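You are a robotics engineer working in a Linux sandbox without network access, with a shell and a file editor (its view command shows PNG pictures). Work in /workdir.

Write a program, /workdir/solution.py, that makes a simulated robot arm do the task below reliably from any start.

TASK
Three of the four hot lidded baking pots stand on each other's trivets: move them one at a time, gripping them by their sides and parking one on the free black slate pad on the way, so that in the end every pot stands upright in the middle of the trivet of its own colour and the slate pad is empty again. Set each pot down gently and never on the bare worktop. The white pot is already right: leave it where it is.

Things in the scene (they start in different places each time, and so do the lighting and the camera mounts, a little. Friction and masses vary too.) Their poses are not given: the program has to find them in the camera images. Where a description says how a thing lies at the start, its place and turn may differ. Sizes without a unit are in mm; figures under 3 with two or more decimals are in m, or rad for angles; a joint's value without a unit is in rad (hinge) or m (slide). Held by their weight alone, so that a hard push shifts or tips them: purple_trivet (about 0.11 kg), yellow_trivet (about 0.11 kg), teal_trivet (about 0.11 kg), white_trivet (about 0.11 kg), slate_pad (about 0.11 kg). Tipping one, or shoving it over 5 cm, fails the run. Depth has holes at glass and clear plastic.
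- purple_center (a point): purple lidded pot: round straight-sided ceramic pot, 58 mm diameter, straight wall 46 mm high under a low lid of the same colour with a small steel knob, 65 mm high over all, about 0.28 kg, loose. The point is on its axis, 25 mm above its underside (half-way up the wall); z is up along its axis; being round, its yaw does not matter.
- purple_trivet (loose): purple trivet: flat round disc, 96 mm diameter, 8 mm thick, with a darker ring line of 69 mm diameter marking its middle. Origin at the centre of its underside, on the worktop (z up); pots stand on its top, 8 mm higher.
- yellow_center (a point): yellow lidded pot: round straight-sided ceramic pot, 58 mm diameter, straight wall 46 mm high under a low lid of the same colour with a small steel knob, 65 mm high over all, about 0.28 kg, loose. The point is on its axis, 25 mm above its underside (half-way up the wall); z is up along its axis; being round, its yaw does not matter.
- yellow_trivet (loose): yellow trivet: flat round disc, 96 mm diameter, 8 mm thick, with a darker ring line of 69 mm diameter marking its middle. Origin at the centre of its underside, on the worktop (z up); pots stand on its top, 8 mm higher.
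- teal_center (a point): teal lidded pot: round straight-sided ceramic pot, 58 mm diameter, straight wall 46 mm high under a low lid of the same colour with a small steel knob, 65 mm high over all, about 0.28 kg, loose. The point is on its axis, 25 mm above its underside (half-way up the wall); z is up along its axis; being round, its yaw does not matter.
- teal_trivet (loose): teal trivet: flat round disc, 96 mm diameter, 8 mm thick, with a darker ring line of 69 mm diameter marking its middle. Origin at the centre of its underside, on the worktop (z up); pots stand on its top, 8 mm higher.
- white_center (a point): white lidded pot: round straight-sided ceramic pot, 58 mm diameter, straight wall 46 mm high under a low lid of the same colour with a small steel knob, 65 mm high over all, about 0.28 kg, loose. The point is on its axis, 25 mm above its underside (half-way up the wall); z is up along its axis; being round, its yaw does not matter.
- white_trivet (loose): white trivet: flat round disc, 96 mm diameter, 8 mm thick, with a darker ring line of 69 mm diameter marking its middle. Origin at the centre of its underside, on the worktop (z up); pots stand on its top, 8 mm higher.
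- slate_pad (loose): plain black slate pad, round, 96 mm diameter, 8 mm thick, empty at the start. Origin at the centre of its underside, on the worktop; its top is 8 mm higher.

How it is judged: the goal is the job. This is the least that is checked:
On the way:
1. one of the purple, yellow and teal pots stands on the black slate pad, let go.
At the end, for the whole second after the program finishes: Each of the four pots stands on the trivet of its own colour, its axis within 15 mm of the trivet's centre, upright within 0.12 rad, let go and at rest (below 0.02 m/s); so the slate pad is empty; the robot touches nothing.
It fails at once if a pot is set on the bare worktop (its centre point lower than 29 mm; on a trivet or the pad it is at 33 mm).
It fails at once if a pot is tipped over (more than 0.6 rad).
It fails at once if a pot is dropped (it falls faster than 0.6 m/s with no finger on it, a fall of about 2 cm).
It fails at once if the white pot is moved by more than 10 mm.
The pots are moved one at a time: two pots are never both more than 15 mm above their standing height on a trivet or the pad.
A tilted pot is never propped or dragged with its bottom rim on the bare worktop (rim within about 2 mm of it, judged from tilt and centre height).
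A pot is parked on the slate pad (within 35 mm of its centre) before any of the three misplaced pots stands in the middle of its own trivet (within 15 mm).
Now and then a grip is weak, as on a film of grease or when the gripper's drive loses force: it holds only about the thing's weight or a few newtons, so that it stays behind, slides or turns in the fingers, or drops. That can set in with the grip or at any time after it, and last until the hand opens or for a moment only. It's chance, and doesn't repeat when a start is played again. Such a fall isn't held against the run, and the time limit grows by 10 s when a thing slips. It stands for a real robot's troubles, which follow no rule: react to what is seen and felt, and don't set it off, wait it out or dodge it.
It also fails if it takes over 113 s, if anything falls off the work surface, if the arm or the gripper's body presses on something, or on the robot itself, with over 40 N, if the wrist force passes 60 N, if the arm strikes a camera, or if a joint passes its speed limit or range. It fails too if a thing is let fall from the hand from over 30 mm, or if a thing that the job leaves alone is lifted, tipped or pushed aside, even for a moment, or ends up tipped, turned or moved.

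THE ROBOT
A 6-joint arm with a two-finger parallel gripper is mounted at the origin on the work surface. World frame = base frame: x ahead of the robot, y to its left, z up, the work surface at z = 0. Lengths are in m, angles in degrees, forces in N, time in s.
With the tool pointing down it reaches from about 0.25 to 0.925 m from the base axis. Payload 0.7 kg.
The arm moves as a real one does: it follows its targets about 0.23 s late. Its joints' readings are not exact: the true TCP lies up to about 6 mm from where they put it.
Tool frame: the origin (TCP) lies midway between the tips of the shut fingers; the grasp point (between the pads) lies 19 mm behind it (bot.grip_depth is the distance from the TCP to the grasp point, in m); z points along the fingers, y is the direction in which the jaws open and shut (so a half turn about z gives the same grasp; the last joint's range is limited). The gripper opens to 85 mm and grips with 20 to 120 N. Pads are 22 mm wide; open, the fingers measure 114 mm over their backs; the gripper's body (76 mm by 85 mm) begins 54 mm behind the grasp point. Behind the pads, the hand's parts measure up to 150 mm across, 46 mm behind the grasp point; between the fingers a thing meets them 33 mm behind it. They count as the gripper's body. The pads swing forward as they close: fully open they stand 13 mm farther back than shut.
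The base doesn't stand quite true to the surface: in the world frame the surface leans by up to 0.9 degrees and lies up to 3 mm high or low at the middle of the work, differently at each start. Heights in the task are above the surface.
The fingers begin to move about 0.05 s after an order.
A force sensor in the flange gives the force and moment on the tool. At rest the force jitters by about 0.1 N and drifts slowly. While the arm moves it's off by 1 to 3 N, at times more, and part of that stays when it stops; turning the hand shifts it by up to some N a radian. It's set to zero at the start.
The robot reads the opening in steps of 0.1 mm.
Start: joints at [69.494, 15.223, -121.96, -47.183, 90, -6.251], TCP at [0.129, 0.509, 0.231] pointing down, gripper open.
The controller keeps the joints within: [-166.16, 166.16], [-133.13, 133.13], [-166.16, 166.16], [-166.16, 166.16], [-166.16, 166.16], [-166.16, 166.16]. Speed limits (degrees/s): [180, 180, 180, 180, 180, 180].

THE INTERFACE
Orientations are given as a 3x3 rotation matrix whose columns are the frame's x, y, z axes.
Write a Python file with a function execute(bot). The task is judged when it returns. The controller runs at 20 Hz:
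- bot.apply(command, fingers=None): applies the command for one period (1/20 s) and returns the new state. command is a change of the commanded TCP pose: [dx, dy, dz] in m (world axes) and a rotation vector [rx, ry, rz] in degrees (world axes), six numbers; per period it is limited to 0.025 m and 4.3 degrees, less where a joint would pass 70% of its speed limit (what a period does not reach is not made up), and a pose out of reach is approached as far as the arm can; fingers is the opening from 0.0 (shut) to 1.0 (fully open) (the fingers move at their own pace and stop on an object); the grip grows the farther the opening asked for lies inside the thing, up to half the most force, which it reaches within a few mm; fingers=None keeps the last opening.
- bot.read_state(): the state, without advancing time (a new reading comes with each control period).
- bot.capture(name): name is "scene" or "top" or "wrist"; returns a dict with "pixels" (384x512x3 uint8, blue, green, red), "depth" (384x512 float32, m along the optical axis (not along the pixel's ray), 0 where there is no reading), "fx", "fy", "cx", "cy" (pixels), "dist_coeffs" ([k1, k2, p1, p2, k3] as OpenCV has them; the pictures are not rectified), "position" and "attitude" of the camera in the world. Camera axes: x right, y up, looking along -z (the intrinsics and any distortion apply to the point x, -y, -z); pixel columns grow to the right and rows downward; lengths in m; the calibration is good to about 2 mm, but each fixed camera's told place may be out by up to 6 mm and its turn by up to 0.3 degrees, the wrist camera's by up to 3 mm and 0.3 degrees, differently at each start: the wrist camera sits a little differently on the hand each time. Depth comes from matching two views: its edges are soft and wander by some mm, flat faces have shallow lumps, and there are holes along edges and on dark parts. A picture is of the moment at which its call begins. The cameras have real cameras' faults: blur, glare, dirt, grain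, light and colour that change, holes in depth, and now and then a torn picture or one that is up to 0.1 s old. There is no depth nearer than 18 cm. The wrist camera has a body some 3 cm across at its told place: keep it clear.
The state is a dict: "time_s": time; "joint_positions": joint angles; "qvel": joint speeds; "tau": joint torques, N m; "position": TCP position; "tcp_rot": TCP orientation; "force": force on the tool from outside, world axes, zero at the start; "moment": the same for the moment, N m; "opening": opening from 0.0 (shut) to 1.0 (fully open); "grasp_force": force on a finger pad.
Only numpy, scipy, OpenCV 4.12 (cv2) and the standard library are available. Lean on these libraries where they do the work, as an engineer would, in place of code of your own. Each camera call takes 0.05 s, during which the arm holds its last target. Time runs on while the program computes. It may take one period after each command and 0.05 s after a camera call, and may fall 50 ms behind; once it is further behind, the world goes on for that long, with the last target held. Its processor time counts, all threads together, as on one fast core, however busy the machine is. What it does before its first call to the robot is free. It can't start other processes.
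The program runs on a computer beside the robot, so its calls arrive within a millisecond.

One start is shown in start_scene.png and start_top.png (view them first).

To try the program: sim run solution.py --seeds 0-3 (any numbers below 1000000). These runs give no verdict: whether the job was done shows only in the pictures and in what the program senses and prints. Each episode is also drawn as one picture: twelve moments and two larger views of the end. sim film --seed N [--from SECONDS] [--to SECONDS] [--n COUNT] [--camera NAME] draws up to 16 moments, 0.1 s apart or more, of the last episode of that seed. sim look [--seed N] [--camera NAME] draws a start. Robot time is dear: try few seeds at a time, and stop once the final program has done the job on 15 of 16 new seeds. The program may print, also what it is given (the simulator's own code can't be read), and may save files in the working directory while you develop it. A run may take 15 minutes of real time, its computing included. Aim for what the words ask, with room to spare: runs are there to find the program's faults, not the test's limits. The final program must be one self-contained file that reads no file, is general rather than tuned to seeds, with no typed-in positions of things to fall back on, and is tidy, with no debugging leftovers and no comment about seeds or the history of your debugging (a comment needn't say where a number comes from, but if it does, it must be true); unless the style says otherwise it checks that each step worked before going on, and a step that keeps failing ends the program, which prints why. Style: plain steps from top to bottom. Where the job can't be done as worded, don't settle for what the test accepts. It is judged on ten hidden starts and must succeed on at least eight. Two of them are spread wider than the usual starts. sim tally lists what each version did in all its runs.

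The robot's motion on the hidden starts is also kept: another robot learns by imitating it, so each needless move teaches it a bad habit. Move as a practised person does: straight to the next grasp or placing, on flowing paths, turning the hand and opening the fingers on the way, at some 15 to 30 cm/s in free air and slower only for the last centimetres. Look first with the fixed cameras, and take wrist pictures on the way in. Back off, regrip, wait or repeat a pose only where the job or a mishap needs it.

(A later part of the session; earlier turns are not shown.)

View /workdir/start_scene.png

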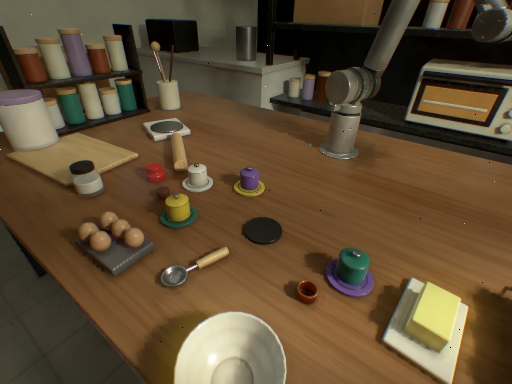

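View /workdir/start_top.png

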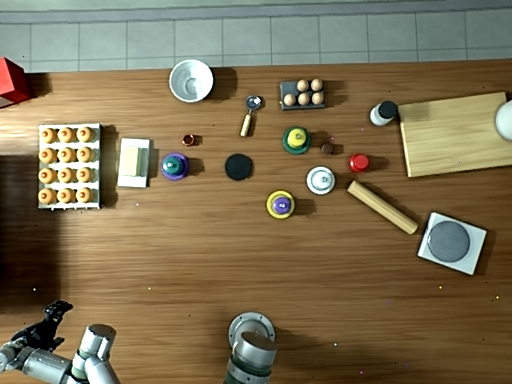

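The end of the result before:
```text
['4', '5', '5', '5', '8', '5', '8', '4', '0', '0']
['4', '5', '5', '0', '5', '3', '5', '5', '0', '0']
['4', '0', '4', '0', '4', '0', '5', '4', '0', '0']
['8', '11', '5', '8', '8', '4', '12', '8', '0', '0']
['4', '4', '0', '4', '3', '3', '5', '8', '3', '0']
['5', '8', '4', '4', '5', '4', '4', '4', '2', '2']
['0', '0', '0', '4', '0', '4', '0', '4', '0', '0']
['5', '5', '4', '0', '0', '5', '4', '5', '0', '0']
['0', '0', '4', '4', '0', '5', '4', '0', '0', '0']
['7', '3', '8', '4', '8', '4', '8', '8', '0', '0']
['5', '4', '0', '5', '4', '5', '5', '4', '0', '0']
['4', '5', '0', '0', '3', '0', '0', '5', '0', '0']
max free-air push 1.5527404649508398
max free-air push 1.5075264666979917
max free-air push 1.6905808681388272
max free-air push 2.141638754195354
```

```bash
cd /workdir; sim run solution.py --seeds 100-107 | tee a.log; cat > ends.py <<'E'
import re,sys,cv2,numpy as np
I=[]
for s,p in re.findall(r'seed (\d+) drawn, picture: (\S+)',open(sys.argv[1]).read()):
    im=cv2.resize(cv2.imread(p)[675:],None,fx=.8,fy=.8,interpolation=cv2.INTER_AREA);cv2.putText(im,s,(10,50),0,1,(255,255,255),2);I.append(im)
cv2.imwrite('m.png',np.vstack([np.hstack(I[i:i+2]) for i in range(0,len(I),2)]))
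E
python3 ends.py a.log
```

View /workdir/m.png

```text
seed 100: ran (29.89 s, 0.09 s of it while the program computed)
  peaks (forces smoothed over 0.04 s; joint_speed as a share of its limit): {'wrist_N': 13.12, 'joint_speed': 0.18}
  printed:
    The purple pot stands on the slate mat, 1 mm from its middle.
    The yellow pot stands on the yellow mat, 1 mm from its middle.
    Moving the teal pot: the pot slipped out of the fingers.
    The teal pot stands on the teal mat, 1 mm from its middle.
    The purple pot stands on the purple mat, 2 mm from its middle.
seed 101: ran (26.67 s, 0.07 s of it while the program computed)
  peaks (forces smoothed over 0.04 s; joint_speed as a share of its limit): {'wrist_N': 11.27, 'joint_speed': 0.2}
  printed:
    The teal pot stands on the slate mat, 1 mm from its middle.
    The purple pot stands on the purple mat, 1 mm from its middle.
    The yellow pot stands on the yellow mat, 2 mm from its middle.
    The teal pot stands on the teal mat, 3 mm from its middle.
seed 102: ran (24.73 s, 0.08 s of it while the program computed)
  peaks (forces smoothed over 0.04 s; joint_speed as a share of its limit): {'wrist_N': 11.17, 'joint_speed': 0.2}
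  printed:
    The purple pot stands on the slate mat, 1 mm from its middle.
    The yellow pot stands on the yellow mat, 4 mm from its middle.
    The teal pot stands on the teal mat, 1 mm from its middle.
    The purple pot stands on the purple mat, 4 mm from its middle.
seed 103: ran (25.34 s, 0.09 s of it while the program computed)
  peaks (forces smoothed over 0.04 s; joint_speed as a share of its limit): {'wrist_N': 11.86, 'joint_speed': 0.22}
  printed:
    The yellow pot stands on the slate mat, 2 mm from its middle.
    The teal pot stands on the teal mat, 1 mm from its middle.
    The purple pot stands on the purple mat, 2 mm from its middle.
    The yellow pot stands on the yellow mat, 1 mm from its middle.
seed 104: ran (29.66 s, 0.11 s of it while the program computed)
  peaks (forces smoothed over 0.04 s; joint_speed as a share of its limit): {'wrist_N': 13.82, 'joint_speed': 0.25}
  printed:
    Moving the purple pot: the pot slipped out of the fingers.
    The purple pot stands on the slate mat, 1 mm from its middle.
    The yellow pot stands on the yellow mat, 4 mm from its middle.
    The teal pot stands on the teal mat, 1 mm from its middle.
    The purple pot stands on the purple mat, 2 mm from its middle.
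seed 105: ran (27.44 s, 0.09 s of it while the program computed)
  peaks (forces smoothed over 0.04 s; joint_speed as a share of its limit): {'wrist_N': 14.67, 'joint_speed': 0.29}
  printed:
    The teal pot stands on the slate mat, 2 mm from its middle.
    The purple pot stands on the purple mat, 1 mm from its middle.
    The yellow pot stands on the yellow mat, 3 mm from its middle.
    The teal pot stands on the teal mat, 2 mm from its middle.
seed 106: ran (29.07 s, 0.07 s of it while the program computed)
  peaks (forces smoothed over 0.04 s; joint_speed as a share of its limit): {'wrist_N': 10.56, 'joint_speed': 0.27}
  printed:
    The yellow pot stands on the slate mat, 1 mm from its middle.
    The teal pot stands on the teal mat, 1 mm from its middle.
    The purple pot stands on the purple mat, 4 mm from its middle.
    Moving the yellow pot: the pot slipped out of the fingers.
    The yellow pot stands on the yellow mat, 0 mm from its middle.
seed 107: ran (28.94 s, 0.09 s of it while the program computed)
  peaks (forces smoothed over 0.04 s; joint_speed as a share of its limit): {'wrist_N': 11.14, 'joint_speed': 0.3}
  printed:
    The yellow pot stands on the slate mat, 2 mm from its middle.
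    The teal pot stands on the teal mat, 2 mm from its middle.
    The purple pot stands on the purple mat, 0 mm from its middle.
    The yellow pot stands on the yellow mat, 4 mm from its middle.
seed 100 drawn, picture: /workdir/pics/film_29_100.png
seed 101 drawn, picture: /workdir/pics/film_29_101.png
seed 102 drawn, picture: /workdir/pics/film_29_102.png
seed 103 drawn, picture: /workdir/pics/film_29_103.png
seed 104 drawn, picture: /workdir/pics/film_29_104.png
seed 105 drawn, picture: /workdir/pics/film_29_105.png
seed 106 drawn, picture: /workdir/pics/film_29_106.png
seed 107 drawn, picture: /workdir/pics/film_29_107.png
8 run
```

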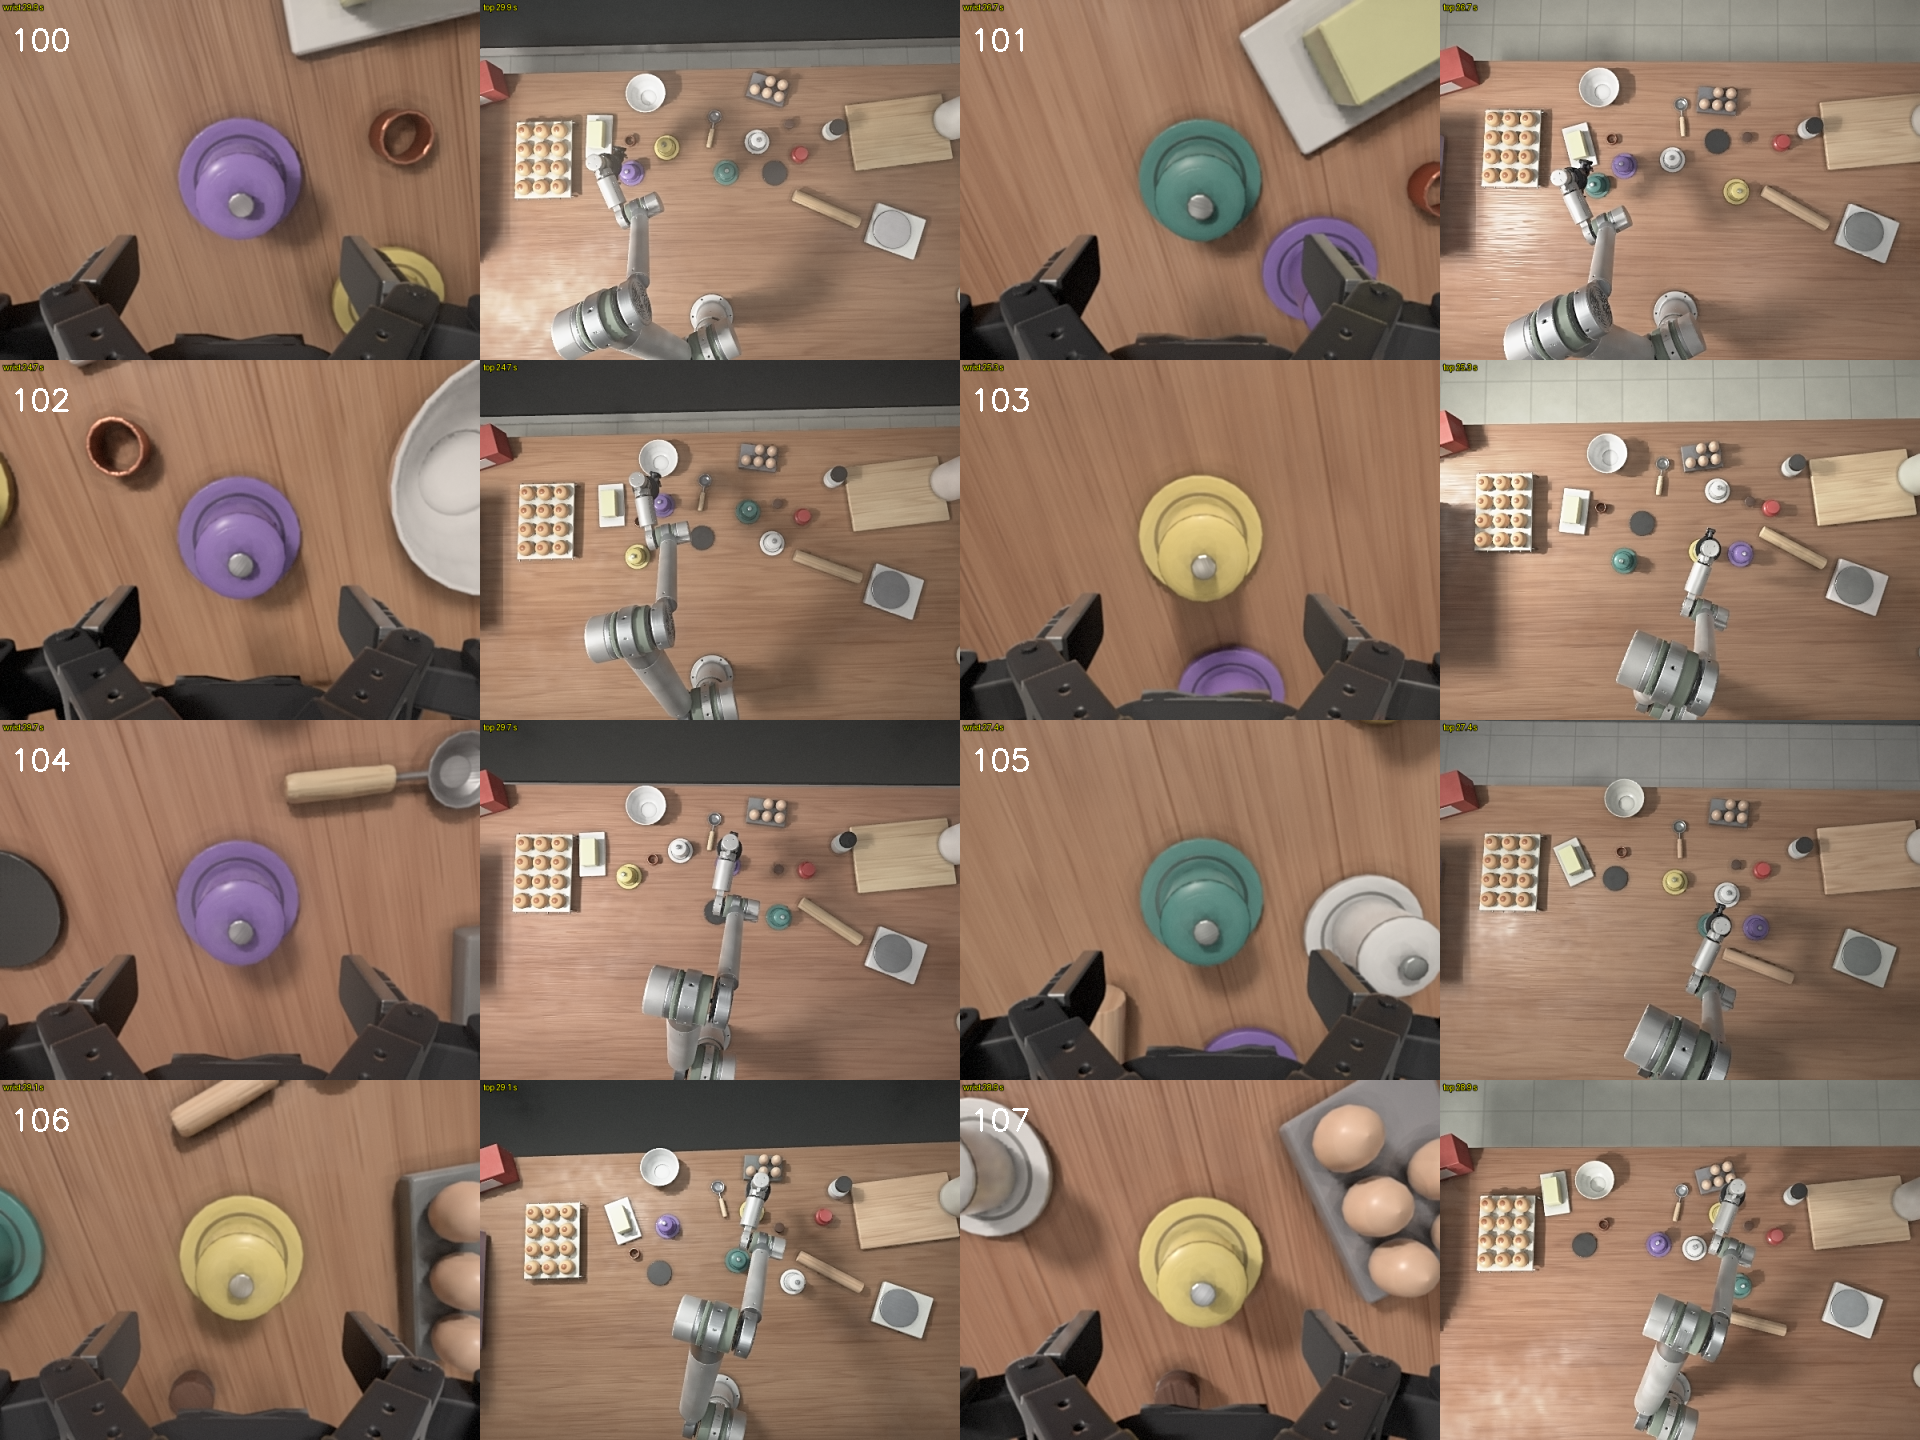

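```bash
cd /workdir; python3 -c "
import cv2,numpy as np
cv2.imwrite('m.png',np.vstack([cv2.imread(f'pics/film_29_{s}.png')[:675] for s in (100,104,106)]))"; sed -n 1,50p solution.py; sed -n '/- the steps/,$p' solution.py; awk 'length>120' solution.py
```

View /workdir/m.png

```text
"""Put three misplaced pots on the trivets of their own colour, by way of the slate pad."""
import itertools

import cv2
import numpy as np
from scipy import ndimage

# The things (m).
POT_RADIUS = 0.029
POT_HEIGHT = 0.065
LID_RIM = 0.047          # height of the lid's outline above the pot's underside
LID_TOP = 0.055          # height of the lid around the knob
KNOB_RADIUS = 0.0075
KNOB_RIM = 0.063         # height of the knob's outline
MAT_RADIUS = 0.048       # a "mat" is a trivet or the slate pad
MAT_HEIGHT = 0.008
HUES = {"purple": 268.0, "yellow": 56.0, "teal": 170.0}

# The hand (m, s, degrees, N). Heights are those of the TCP above the worktop unless stated.
FULL_OPENING = 0.085
OPEN, GRIP = 1.0, 0.55   # finger orders
GRIP_HEIGHT = 0.021      # above the pot's underside: pads on the wall, palm clear of the knob
CARRY_HEIGHT = 0.085
TRAVEL_HEIGHT = 0.115
SEARCH_HEIGHT = 0.180
PERIOD = 0.05
SPEED, TOUCH_SPEED = 0.27, 0.014
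ACCELERATION, BRAKING = 0.8, 0.35
TURN_SPEED = 70.0
TOUCH_FORCE, BUMP_FORCE, FIRM_GRIP = 3.5, 10.0, 20.0
GAP_TOLERANCE = 0.006    # between the fingers' gap and the width of a held pot

# Looking and checking.
FIRST_LOOK = 0.06        # level distance from the goal at the first wrist picture
CLOSE_LOOK = 0.02        # and at the later ones, when the hand has slowed
LEAST_SCORE = 0.3        # share of an outline that must show in a wrist picture
PLACE_TOLERANCE = 0.009
ATTEMPTS = 4

# The map of the worktop: rows run along x, columns along y.
CELL = 0.004
MAP_CENTRE = np.array([0.52, 0.0])
MAP_HALF = np.array([90, 140])
MAP_CEILING = 0.16       # what is higher is the robot itself


class Mishap(Exception):
    """A step went wrong and can be tried again."""


# ---------------------------------------------------------------- the steps

def reach_for(arm, table, name):
    """Bring the open hand down around a pot, correcting by wrist pictures on the way in."""
    xy, foot = table.pots[name], table.foot_height[name]
    mat = min(table.mats, key=lambda m: np.linalg.norm(table.mats[m] - xy))
    aim = np.r_[xy, table.z(xy) + foot + GRIP_HEIGHT]
    path = clear_path(table, name, arm.target, aim, carrying=False)
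    pots_seen, mats_seen = [], []
    for _ in arm.follow(path, choose_yaw(table, name, xy, arm.target_yaw), aim):
        if arm.push > BUMP_FORCE:
            raise Mishap("the hand met something on its way down")
        if agreed(pots_seen) is None and arm.is_over(aim[:2], CLOSE_LOOK if pots_seen else FIRST_LOOK):
            view = arm.look()
            z = table.z(xy) if view.plane is None else view.worktop_z(xy)
            centre, score = view.find_pot(xy, z + foot, 0.026)
            if score > LEAST_SCORE:
                pots_seen.append(np.r_[centre, z + foot + GRIP_HEIGHT])
                aim[:] = pots_seen[-1]
            elif not pots_seen and arm.target[2] < aim[2] + 0.02:
                raise Mishap("the wrist camera does not see the pot")
            centre, score = view.find_mat(table.mats[mat], z + MAT_HEIGHT, 0.024)
            if score > LEAST_SCORE:
                mats_seen.append(centre)

    if not table.aligned:
        table.align(mats_seen[-1] - table.mats[mat] if mats_seen else aim[:2] - xy)
    if agreed(mats_seen) is not None:
        table.mats[mat] = agreed(mats_seen)
    table.pots[name] = aim[:2].copy()
    table.set_z(aim[:2], aim[2] - foot - GRIP_HEIGHT)
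    arrived = arm.wait_for(lambda: np.linalg.norm(arm.position - aim) < 0.006 or arm.push > BUMP_FORCE, 1.0)
    if not arrived or arm.push > BUMP_FORCE:
        raise Mishap("the hand did not get down around the pot")


def find_knob(arm, view, above_tcp):
    """Where the held pot's knob seems to lie from the TCP, along the hand's level axes, or None."""
    guess = arm.position[:2] + turned(np.array([0.004, 0]), arm.yaw)
    centre, score = view.find_circles(guess, [(arm.position[2] + above_tcp, KNOB_RADIUS)], 0.011, step=0.0005)
    return turned(centre - arm.position[:2], -arm.yaw) if score > LEAST_SCORE else None


def grip(arm, table, name):
    """Close on the pot. Returns, from the TCP, its knob's level offset in the hand and its underside's height."""
    def firm():
        return arm.state["grasp_force"] > FIRM_GRIP and abs(arm.gap - 2 * POT_RADIUS) < GAP_TOLERANCE

    if not arm.wait_for(firm, 0.6, fingers=GRIP):
        raise Mishap("the fingers got no firm grip")
    foot = table.z(table.pots[name]) + table.foot_height[name] - arm.position[2]
    knob = find_knob(arm, arm.look(), foot + KNOB_RIM)
    return np.r_[np.zeros(2) if knob is None else knob, foot]


def check_held(arm):
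    pads_free = all(state["grasp_force"] < 0.3 for state in arm.recent[-2:])
    if pads_free or arm.gap < 2 * POT_RADIUS - GAP_TOLERANCE:
        raise Mishap("the pot slipped out of the fingers")


def slid_by(arm, view, in_hand):
    """How far the pot has slid down in the fingers: as it sinks, its knob seems to shift towards the camera."""
    knob = find_knob(arm, view, in_hand[2] + KNOB_RIM)
    if knob is None:
        return 0.0
    shift = abs(knob[0] - in_hand[0])
    camera = view.position - arm.position - [0, 0, in_hand[2] + KNOB_RIM]
    return shift * camera[2] / (np.hypot(*camera[:2]) - shift)


def carry(arm, table, name, mat, in_hand):
    """Carry the pot to just above the middle of a mat, correcting by wrist pictures on the way in."""
    xy = table.mats[mat]
    yaw = choose_yaw(table, name, xy, arm.target_yaw)
    # The offset in the hand is trusted only so far, since the knob of a leaning pot overstates it.
    from_mat = np.r_[-turned(shortened(in_hand[:2], 0.003), yaw), MAT_HEIGHT - in_hand[2] + 0.003]
    aim = np.r_[xy, table.z(xy)] + from_mat
    path = clear_path(table, name, arm.target, aim, carrying=True)
    aims, lifted = [], False
    for _ in arm.follow(path, yaw, aim, end_speed=TOUCH_SPEED):
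        check_held(arm)
        table.pots[name] = arm.position[:2].copy()
        lifted = lifted or arm.position[2] > path[0, 2] + 0.025
        if lifted and arm.push > 1.5 * TOUCH_FORCE and np.linalg.norm(arm.position - aim) < 0.025:
            # An early touch: stop here, and leave it to set_down to feel whether it lasts.
            arm.step(np.r_[arm.target[:2], arm.position[2]])
            arm.step()
            return
        if agreed(aims) is None and len(aims) < 5 and arm.is_over(aim[:2], CLOSE_LOOK if aims else FIRST_LOOK):
            view = arm.look()
            if view.plane is not None:
                table.set_z(xy, view.worktop_z(xy))
            if arm.is_over(aim[:2], CLOSE_LOOK):
                table.update_mat(view, mat)
            aim[:] = np.r_[table.mats[mat], table.z(xy) + slid_by(arm, view, in_hand)] + from_mat
            aims.append(aim.copy())


def set_down(arm, table, mat):
    """Lower the pot slowly until the mat bears it, then open the fingers."""
    lowest = table.z(table.mats[mat]) + MAT_HEIGHT + GRIP_HEIGHT - 0.005
    while arm.push < TOUCH_FORCE and arm.position[2] > lowest and arm.target[2] > lowest - 0.008:
        check_held(arm)
        arm.step(arm.target - [0, 0, TOUCH_SPEED * PERIOD])
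    # The target runs ahead of the arm: bring it back so that the pot is not pressed down.
    arm.step(np.r_[arm.target[:2], arm.position[2] - 0.001], fingers=OPEN)
    if not arm.wait_for(lambda: arm.gap > 2 * POT_RADIUS + 0.010, 1.5):
        raise GiveUp("the fingers do not open")


def check_placed(arm, table, name, mat):
    """See that the pot, let go, stands in the middle of the mat."""
    xy = table.mats[mat]
    for _ in range(3):
        view = arm.look()
        table.update_mat(view, mat)
        centre, score = view.find_pot(xy, table.z(xy) + MAT_HEIGHT, 0.018)
        if score > LEAST_SCORE and np.linalg.norm(centre - table.mats[mat]) < PLACE_TOLERANCE:
            table.pots[name], table.foot_height[name] = centre, MAT_HEIGHT
            return
    raise Mishap("the pot is not seen in the middle of the mat")


def find_again(arm, table, name):
    """After a mishap: open the hand, rise above where the pot last was and see where it stands now."""
    last = table.pots[name]
    arm.step(fingers=OPEN)
    arm.go_to(np.r_[last, table.z(last) + SEARCH_HEIGHT])
    arm.wait_for(lambda: np.linalg.norm(arm.position - arm.target) < 0.004, 1.0)
    for camera in ("wrist", "scene", "top"):
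        view = steady_view(arm.bot, camera)
        shift = np.zeros(2) if camera == "wrist" else table.map_shift
        heights, known = merged_heights([view]), table.obstacles(without=name)
        for xy, _ in sorted(pot_shapes(heights), key=lambda shape: np.linalg.norm(shape[0] - last)):
            cell = np.clip(cell_of(xy + shift - table.map_shift), 0, 2 * MAP_HALF)
            foot = max(ring_mean(heights, 0.012, 0.022)[tuple(cell_of(xy))] - LID_TOP, 0)
            centre, score = view.find_pot(xy, view.worktop_z(xy) + foot, 0.010, 0.001 if camera == "wrist" else 0.002)
            if known[tuple(cell)] < 0.03 and score > LEAST_SCORE:
                table.pots[name], table.foot_height[name] = centre + shift, float(foot)
                return
    raise GiveUp(f"the {name} pot is not seen standing upright anywhere")


def move_pot(arm, table, name, mat):
    for _ in range(ATTEMPTS):
        try:
            reach_for(arm, table, name)
            in_hand = grip(arm, table, name)
            carry(arm, table, name, mat, in_hand)
            set_down(arm, table, mat)
            check_placed(arm, table, name, mat)
        except Mishap as mishap:
            print(f"Moving the {name} pot: {mishap}.")
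            find_again(arm, table, name)
        error = np.linalg.norm(table.pots[name] - table.mats[mat])
        if error < PLACE_TOLERANCE:
            print(f"The {name} pot stands on the {mat} mat, {1000 * error:.0f} mm from its middle.")
            return
    raise GiveUp(f"the {name} pot is not on the {mat} mat after {ATTEMPTS} attempts")


def withdraw(arm, table):
    xy = arm.target[:2]
    arm.go_to(np.r_[xy, table.z(xy) + TRAVEL_HEIGHT])
    if not arm.wait_for(lambda: np.linalg.norm(arm.position - arm.target) < 0.006, 1.0):
        raise GiveUp("the hand did not rise clear of the last pot")


def execute(bot):
    try:
        table = Table(bot)
        arm = Arm(bot)
        for name, mat in plan_moves(table, arm.position[:2]):
            move_pot(arm, table, name, mat)
        withdraw(arm, table)
    except GiveUp as reason:
        print(f"Stopped: {reason}.")
```

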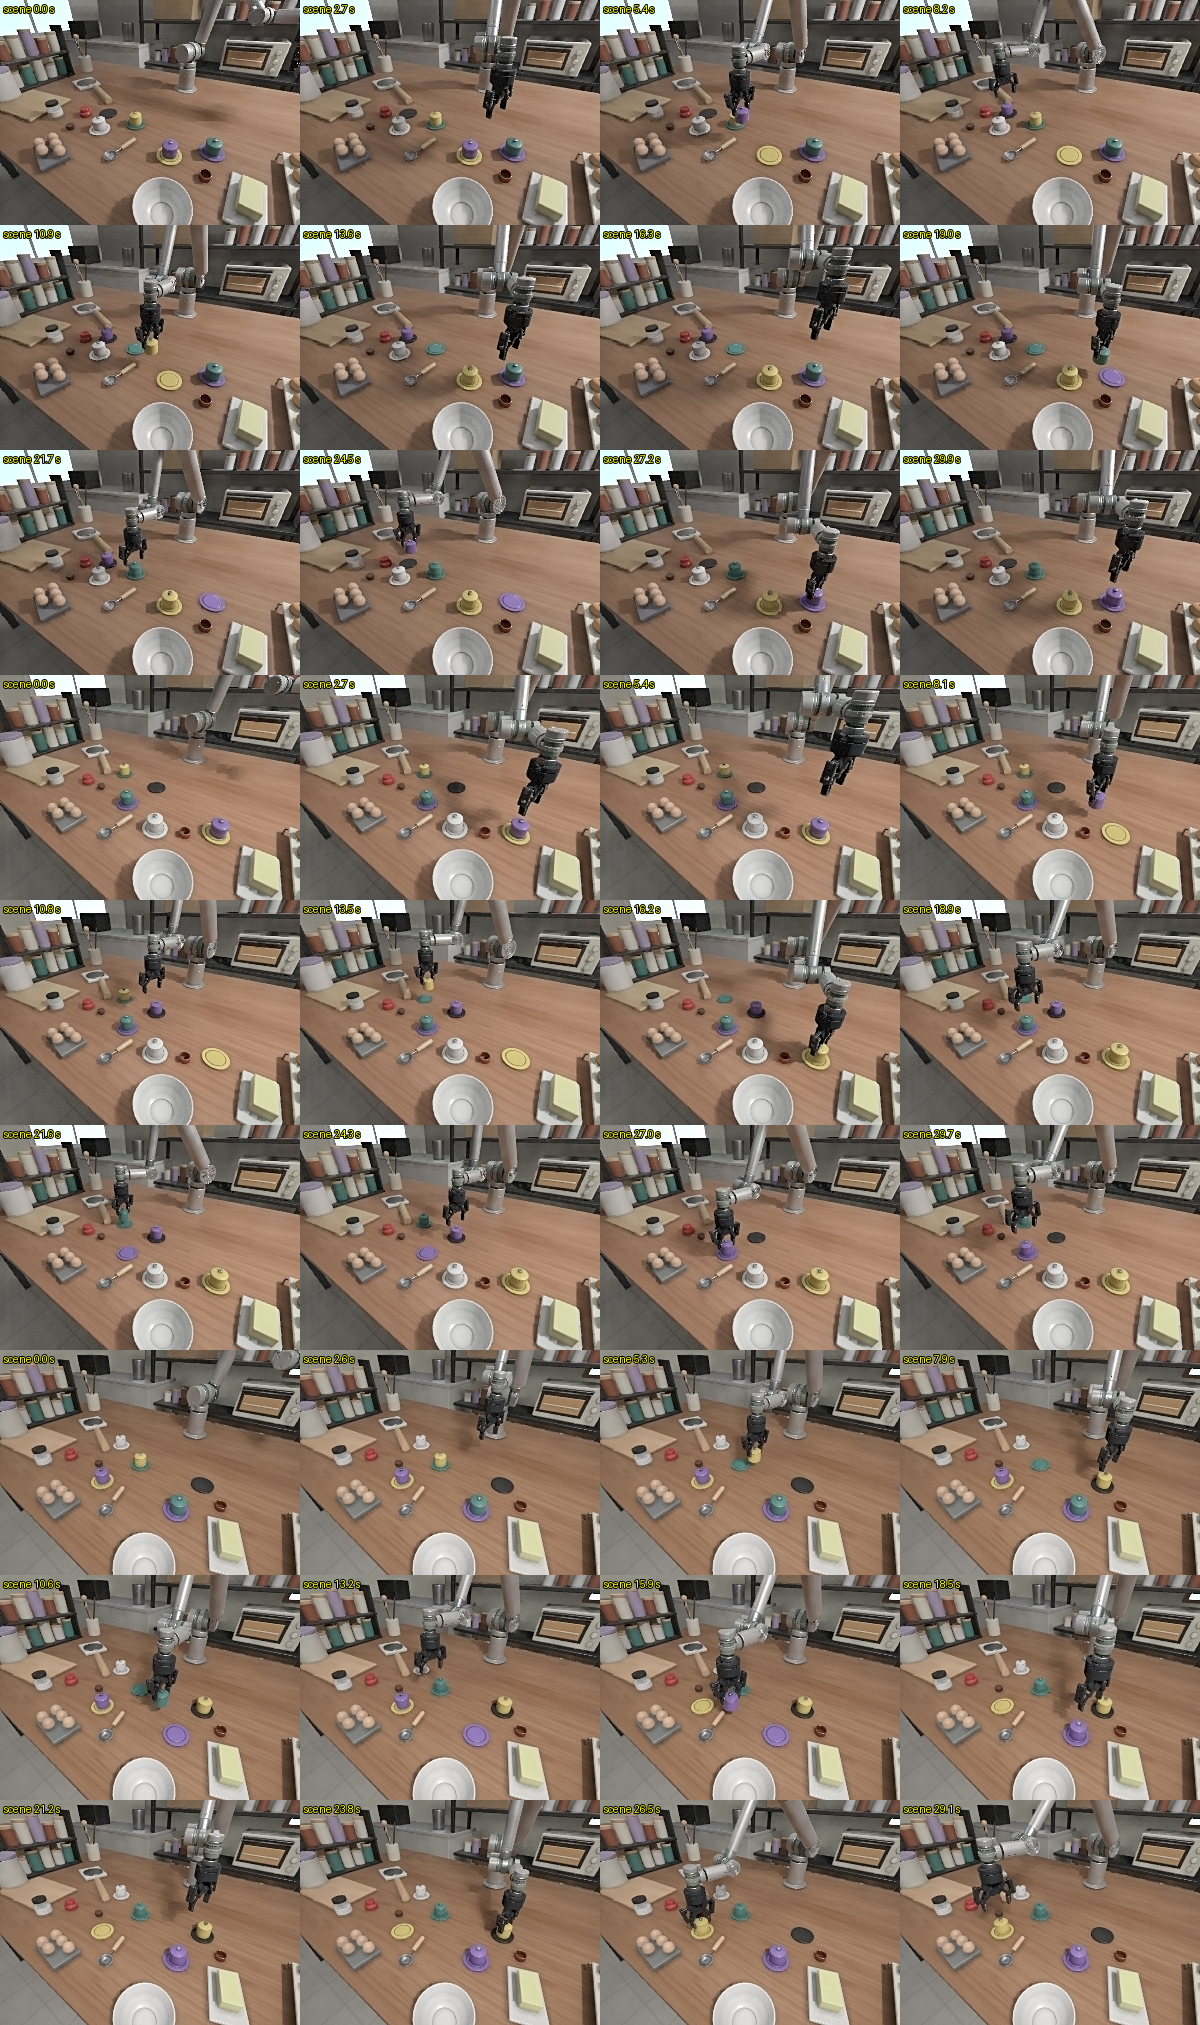

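```bash
cd /workdir; sim run solution.py --seeds 108-115 | tee b.log; python3 ends.py b.log; sim tally
```

View /workdir/m.png

```text
seed 108: ran (25.0 s, 0.1 s of it while the program computed)
  peaks (forces smoothed over 0.04 s; joint_speed as a share of its limit): {'wrist_N': 13.03, 'joint_speed': 0.24}
  printed:
    The teal pot stands on the slate mat, 1 mm from its middle.
    The purple pot stands on the purple mat, 4 mm from its middle.
    The yellow pot stands on the yellow mat, 1 mm from its middle.
    The teal pot stands on the teal mat, 2 mm from its middle.
seed 109: ran (25.04 s, 0.09 s of it while the program computed)
  peaks (forces smoothed over 0.04 s; joint_speed as a share of its limit): {'wrist_N': 10.25, 'joint_speed': 0.23}
  printed:
    The purple pot stands on the slate mat, 1 mm from its middle.
    The yellow pot stands on the yellow mat, 1 mm from its middle.
    The teal pot stands on the teal mat, 4 mm from its middle.
    The purple pot stands on the purple mat, 3 mm from its middle.
seed 110: ran (24.93 s, 0.08 s of it while the program computed)
  peaks (forces smoothed over 0.04 s; joint_speed as a share of its limit): {'wrist_N': 11.15, 'joint_speed': 0.22}
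  printed:
    The yellow pot stands on the slate mat, 2 mm from its middle.
    The teal pot stands on the teal mat, 1 mm from its middle.
    The purple pot stands on the purple mat, 2 mm from its middle.
    The yellow pot stands on the yellow mat, 2 mm from its middle.
seed 111: ran (28.54 s, 0.09 s of it while the program computed)
  peaks (forces smoothed over 0.04 s; joint_speed as a share of its limit): {'wrist_N': 9.13, 'joint_speed': 0.24}
  printed:
    The purple pot stands on the slate mat, 1 mm from its middle.
    The yellow pot stands on the yellow mat, 3 mm from its middle.
    The teal pot stands on the teal mat, 3 mm from its middle.
    The purple pot stands on the purple mat, 2 mm from its middle.
seed 112: ran (23.88 s, 0.08 s of it while the program computed)
  peaks (forces smoothed over 0.04 s; joint_speed as a share of its limit): {'wrist_N': 10.52, 'joint_speed': 0.2}
  printed:
    The yellow pot stands on the slate mat, 2 mm from its middle.
    The teal pot stands on the teal mat, 2 mm from its middle.
    The purple pot stands on the purple mat, 1 mm from its middle.
    The yellow pot stands on the yellow mat, 1 mm from its middle.
seed 113: ran (24.83 s, 0.08 s of it while the program computed)
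  peaks (forces smoothed over 0.04 s; joint_speed as a share of its limit): {'wrist_N': 12.45, 'joint_speed': 0.24}
  printed:
    The purple pot stands on the slate mat, 0 mm from its middle.
    The yellow pot stands on the yellow mat, 1 mm from its middle.
    The teal pot stands on the teal mat, 4 mm from its middle.
    The purple pot stands on the purple mat, 2 mm from its middle.
seed 114: ran (36.34 s, 0.09 s of it while the program computed)
  peaks (forces smoothed over 0.04 s; joint_speed as a share of its limit): {'wrist_N': 10.69, 'joint_speed': 0.27}
  printed:
    The yellow pot stands on the slate mat, 1 mm from its middle.
    Moving the teal pot: the pot slipped out of the fingers.
    The teal pot stands on the teal mat, 3 mm from its middle.
    Moving the purple pot: the pot slipped out of the fingers.
    The purple pot stands on the purple mat, 3 mm from its middle.
    The yellow pot stands on the yellow mat, 2 mm from its middle.
seed 115: ran (23.43 s, 0.08 s of it while the program computed)
  peaks (forces smoothed over 0.04 s; joint_speed as a share of its limit): {'wrist_N': 12.75, 'joint_speed': 0.24}
  printed:
    The teal pot stands on the slate mat, 1 mm from its middle.
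    The purple pot stands on the purple mat, 4 mm from its middle.
    The yellow pot stands on the yellow mat, 1 mm from its middle.
    The teal pot stands on the teal mat, 1 mm from its middle.
seed 108 drawn, picture: /workdir/pics/film_37_108.png
seed 109 drawn, picture: /workdir/pics/film_37_109.png
seed 110 drawn, picture: /workdir/pics/film_37_110.png
seed 111 drawn, picture: /workdir/pics/film_37_111.png
seed 112 drawn, picture: /workdir/pics/film_37_112.png
seed 113 drawn, picture: /workdir/pics/film_37_113.png
seed 114 drawn, picture: /workdir/pics/film_37_114.png
seed 115 drawn, picture: /workdir/pics/film_37_115.png
8 run
version 1, grab.py: 1 runs, on seeds 0; peak wrist force 0 N, highest fall 0 mm, largest shift of a thing to be left alone 0 mm
version 2, grab.py: 11 runs, on seeds 1-11; peak wrist force 0 N, highest fall 0 mm, largest shift of a thing to be left alone 0 mm
version 3, dev.py: 1 runs, on seeds 0; peak wrist force 8 N, highest fall 0 mm, largest shift of a thing to be left alone 0 mm
version 4, dev.py: 2 runs, on seeds 1-2; peak wrist force 14 N, highest fall 0 mm, largest shift of a thing to be left alone 0 mm
version 5, dev.py: 4 runs, on seeds 5,7,9,11; peak wrist force 14 N, highest fall 0 mm, largest shift of a thing to be left alone 0 mm
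version 6, dev_drop.py: 1 runs, on seeds 4; peak wrist force 28 N, highest fall 21 mm, largest shift of a thing to be left alone 0 mm
version 7, dev_drop.py: 1 runs, on seeds 4; peak wrist force 23 N, highest fall 41 mm, largest shift of a thing to be left alone 12 mm
version 8, solution.py as it stands: 16 runs, on seeds 100-115; peak wrist force 15 N, highest fall 4 mm, largest shift of a thing to be left alone 0 mm
```

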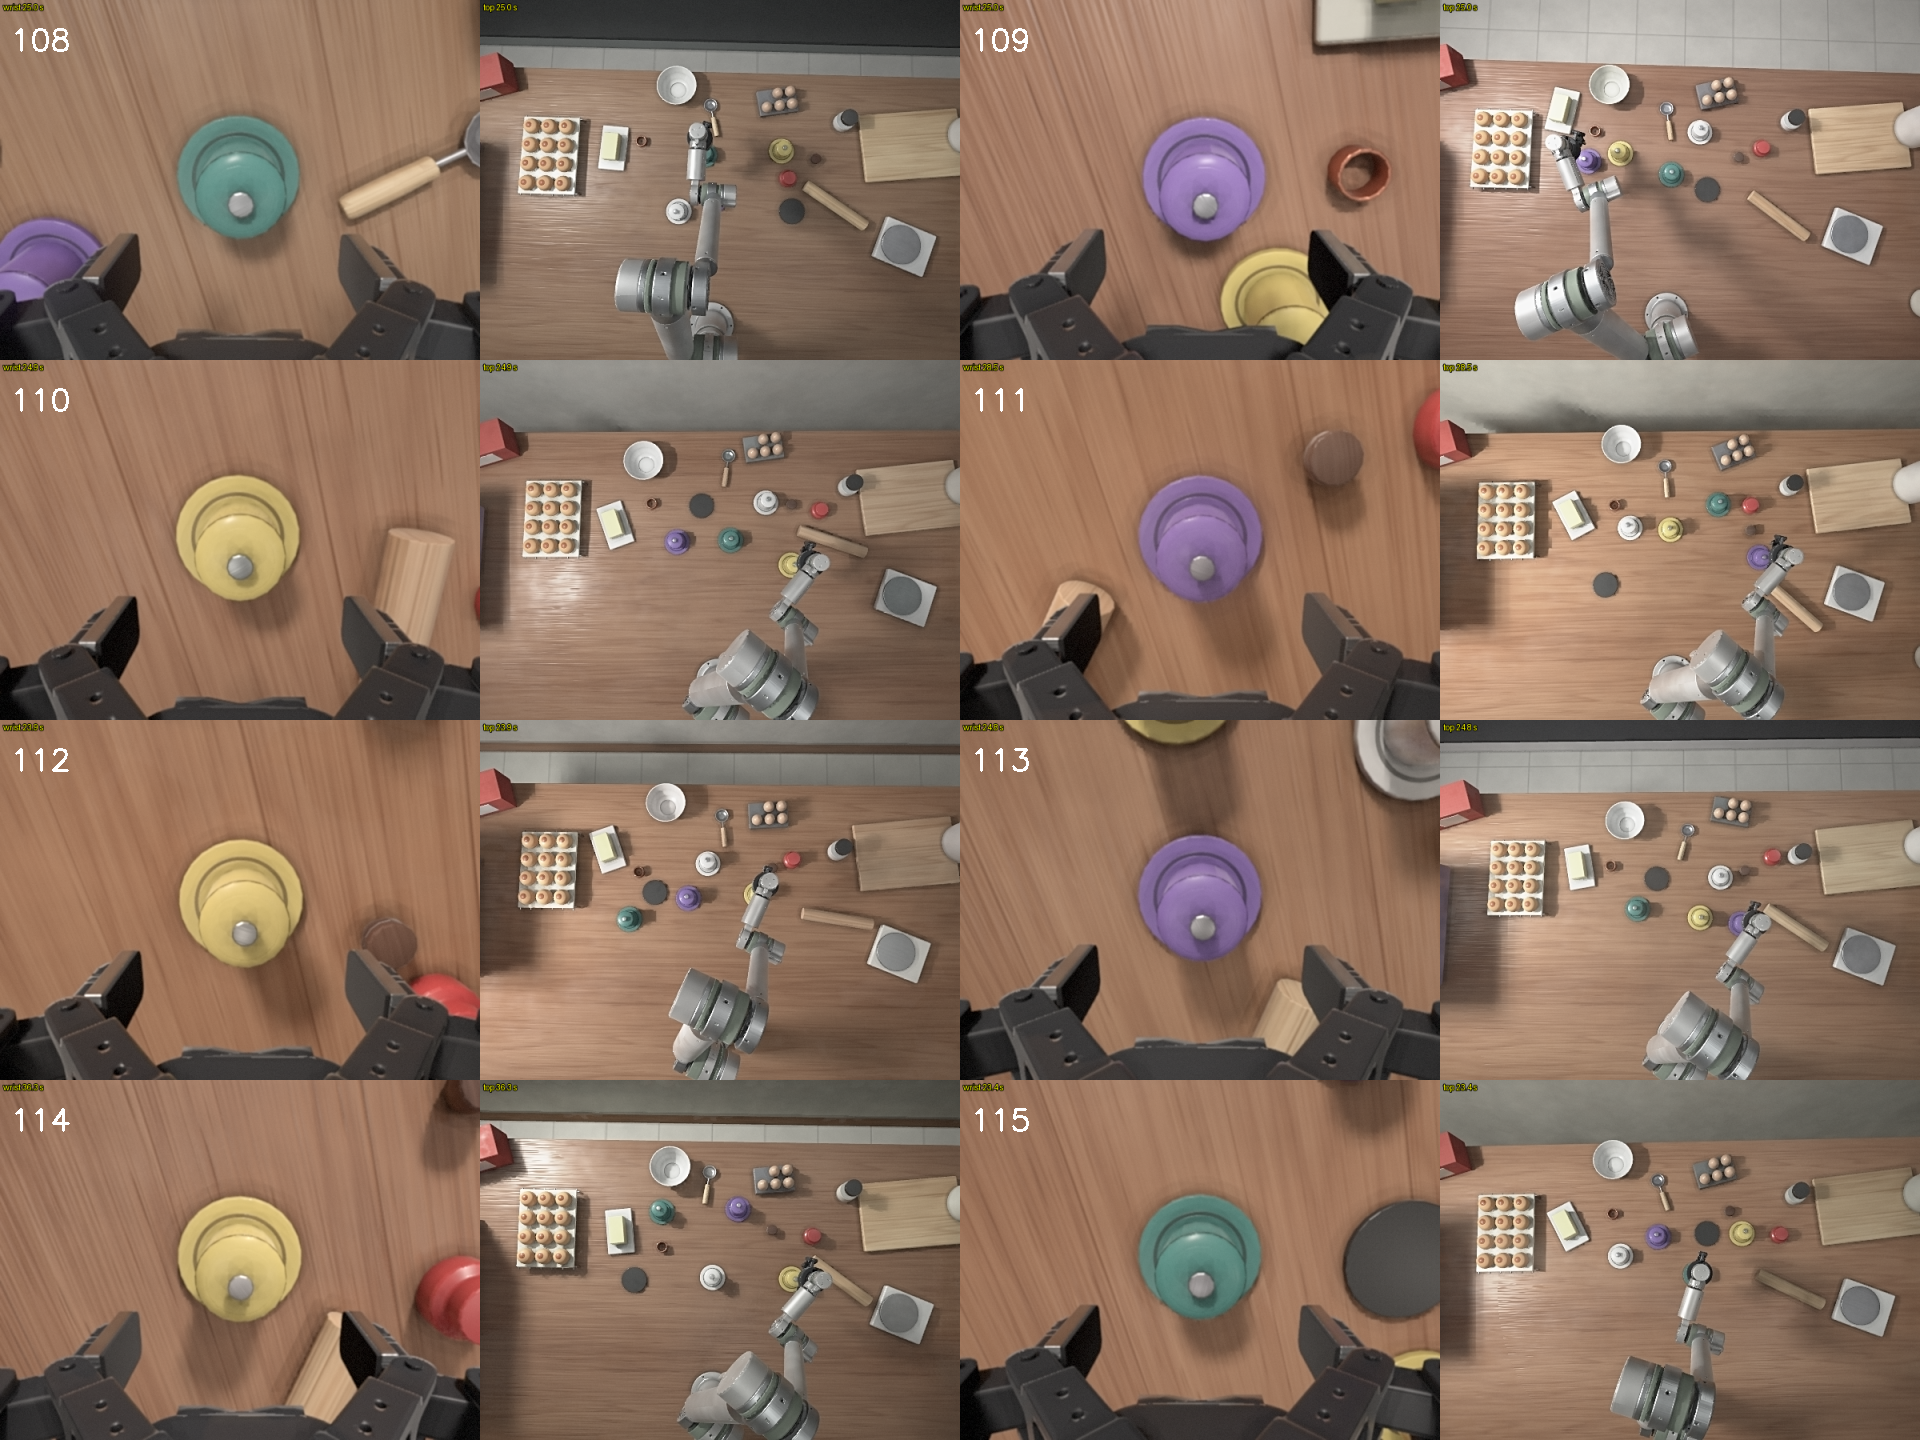

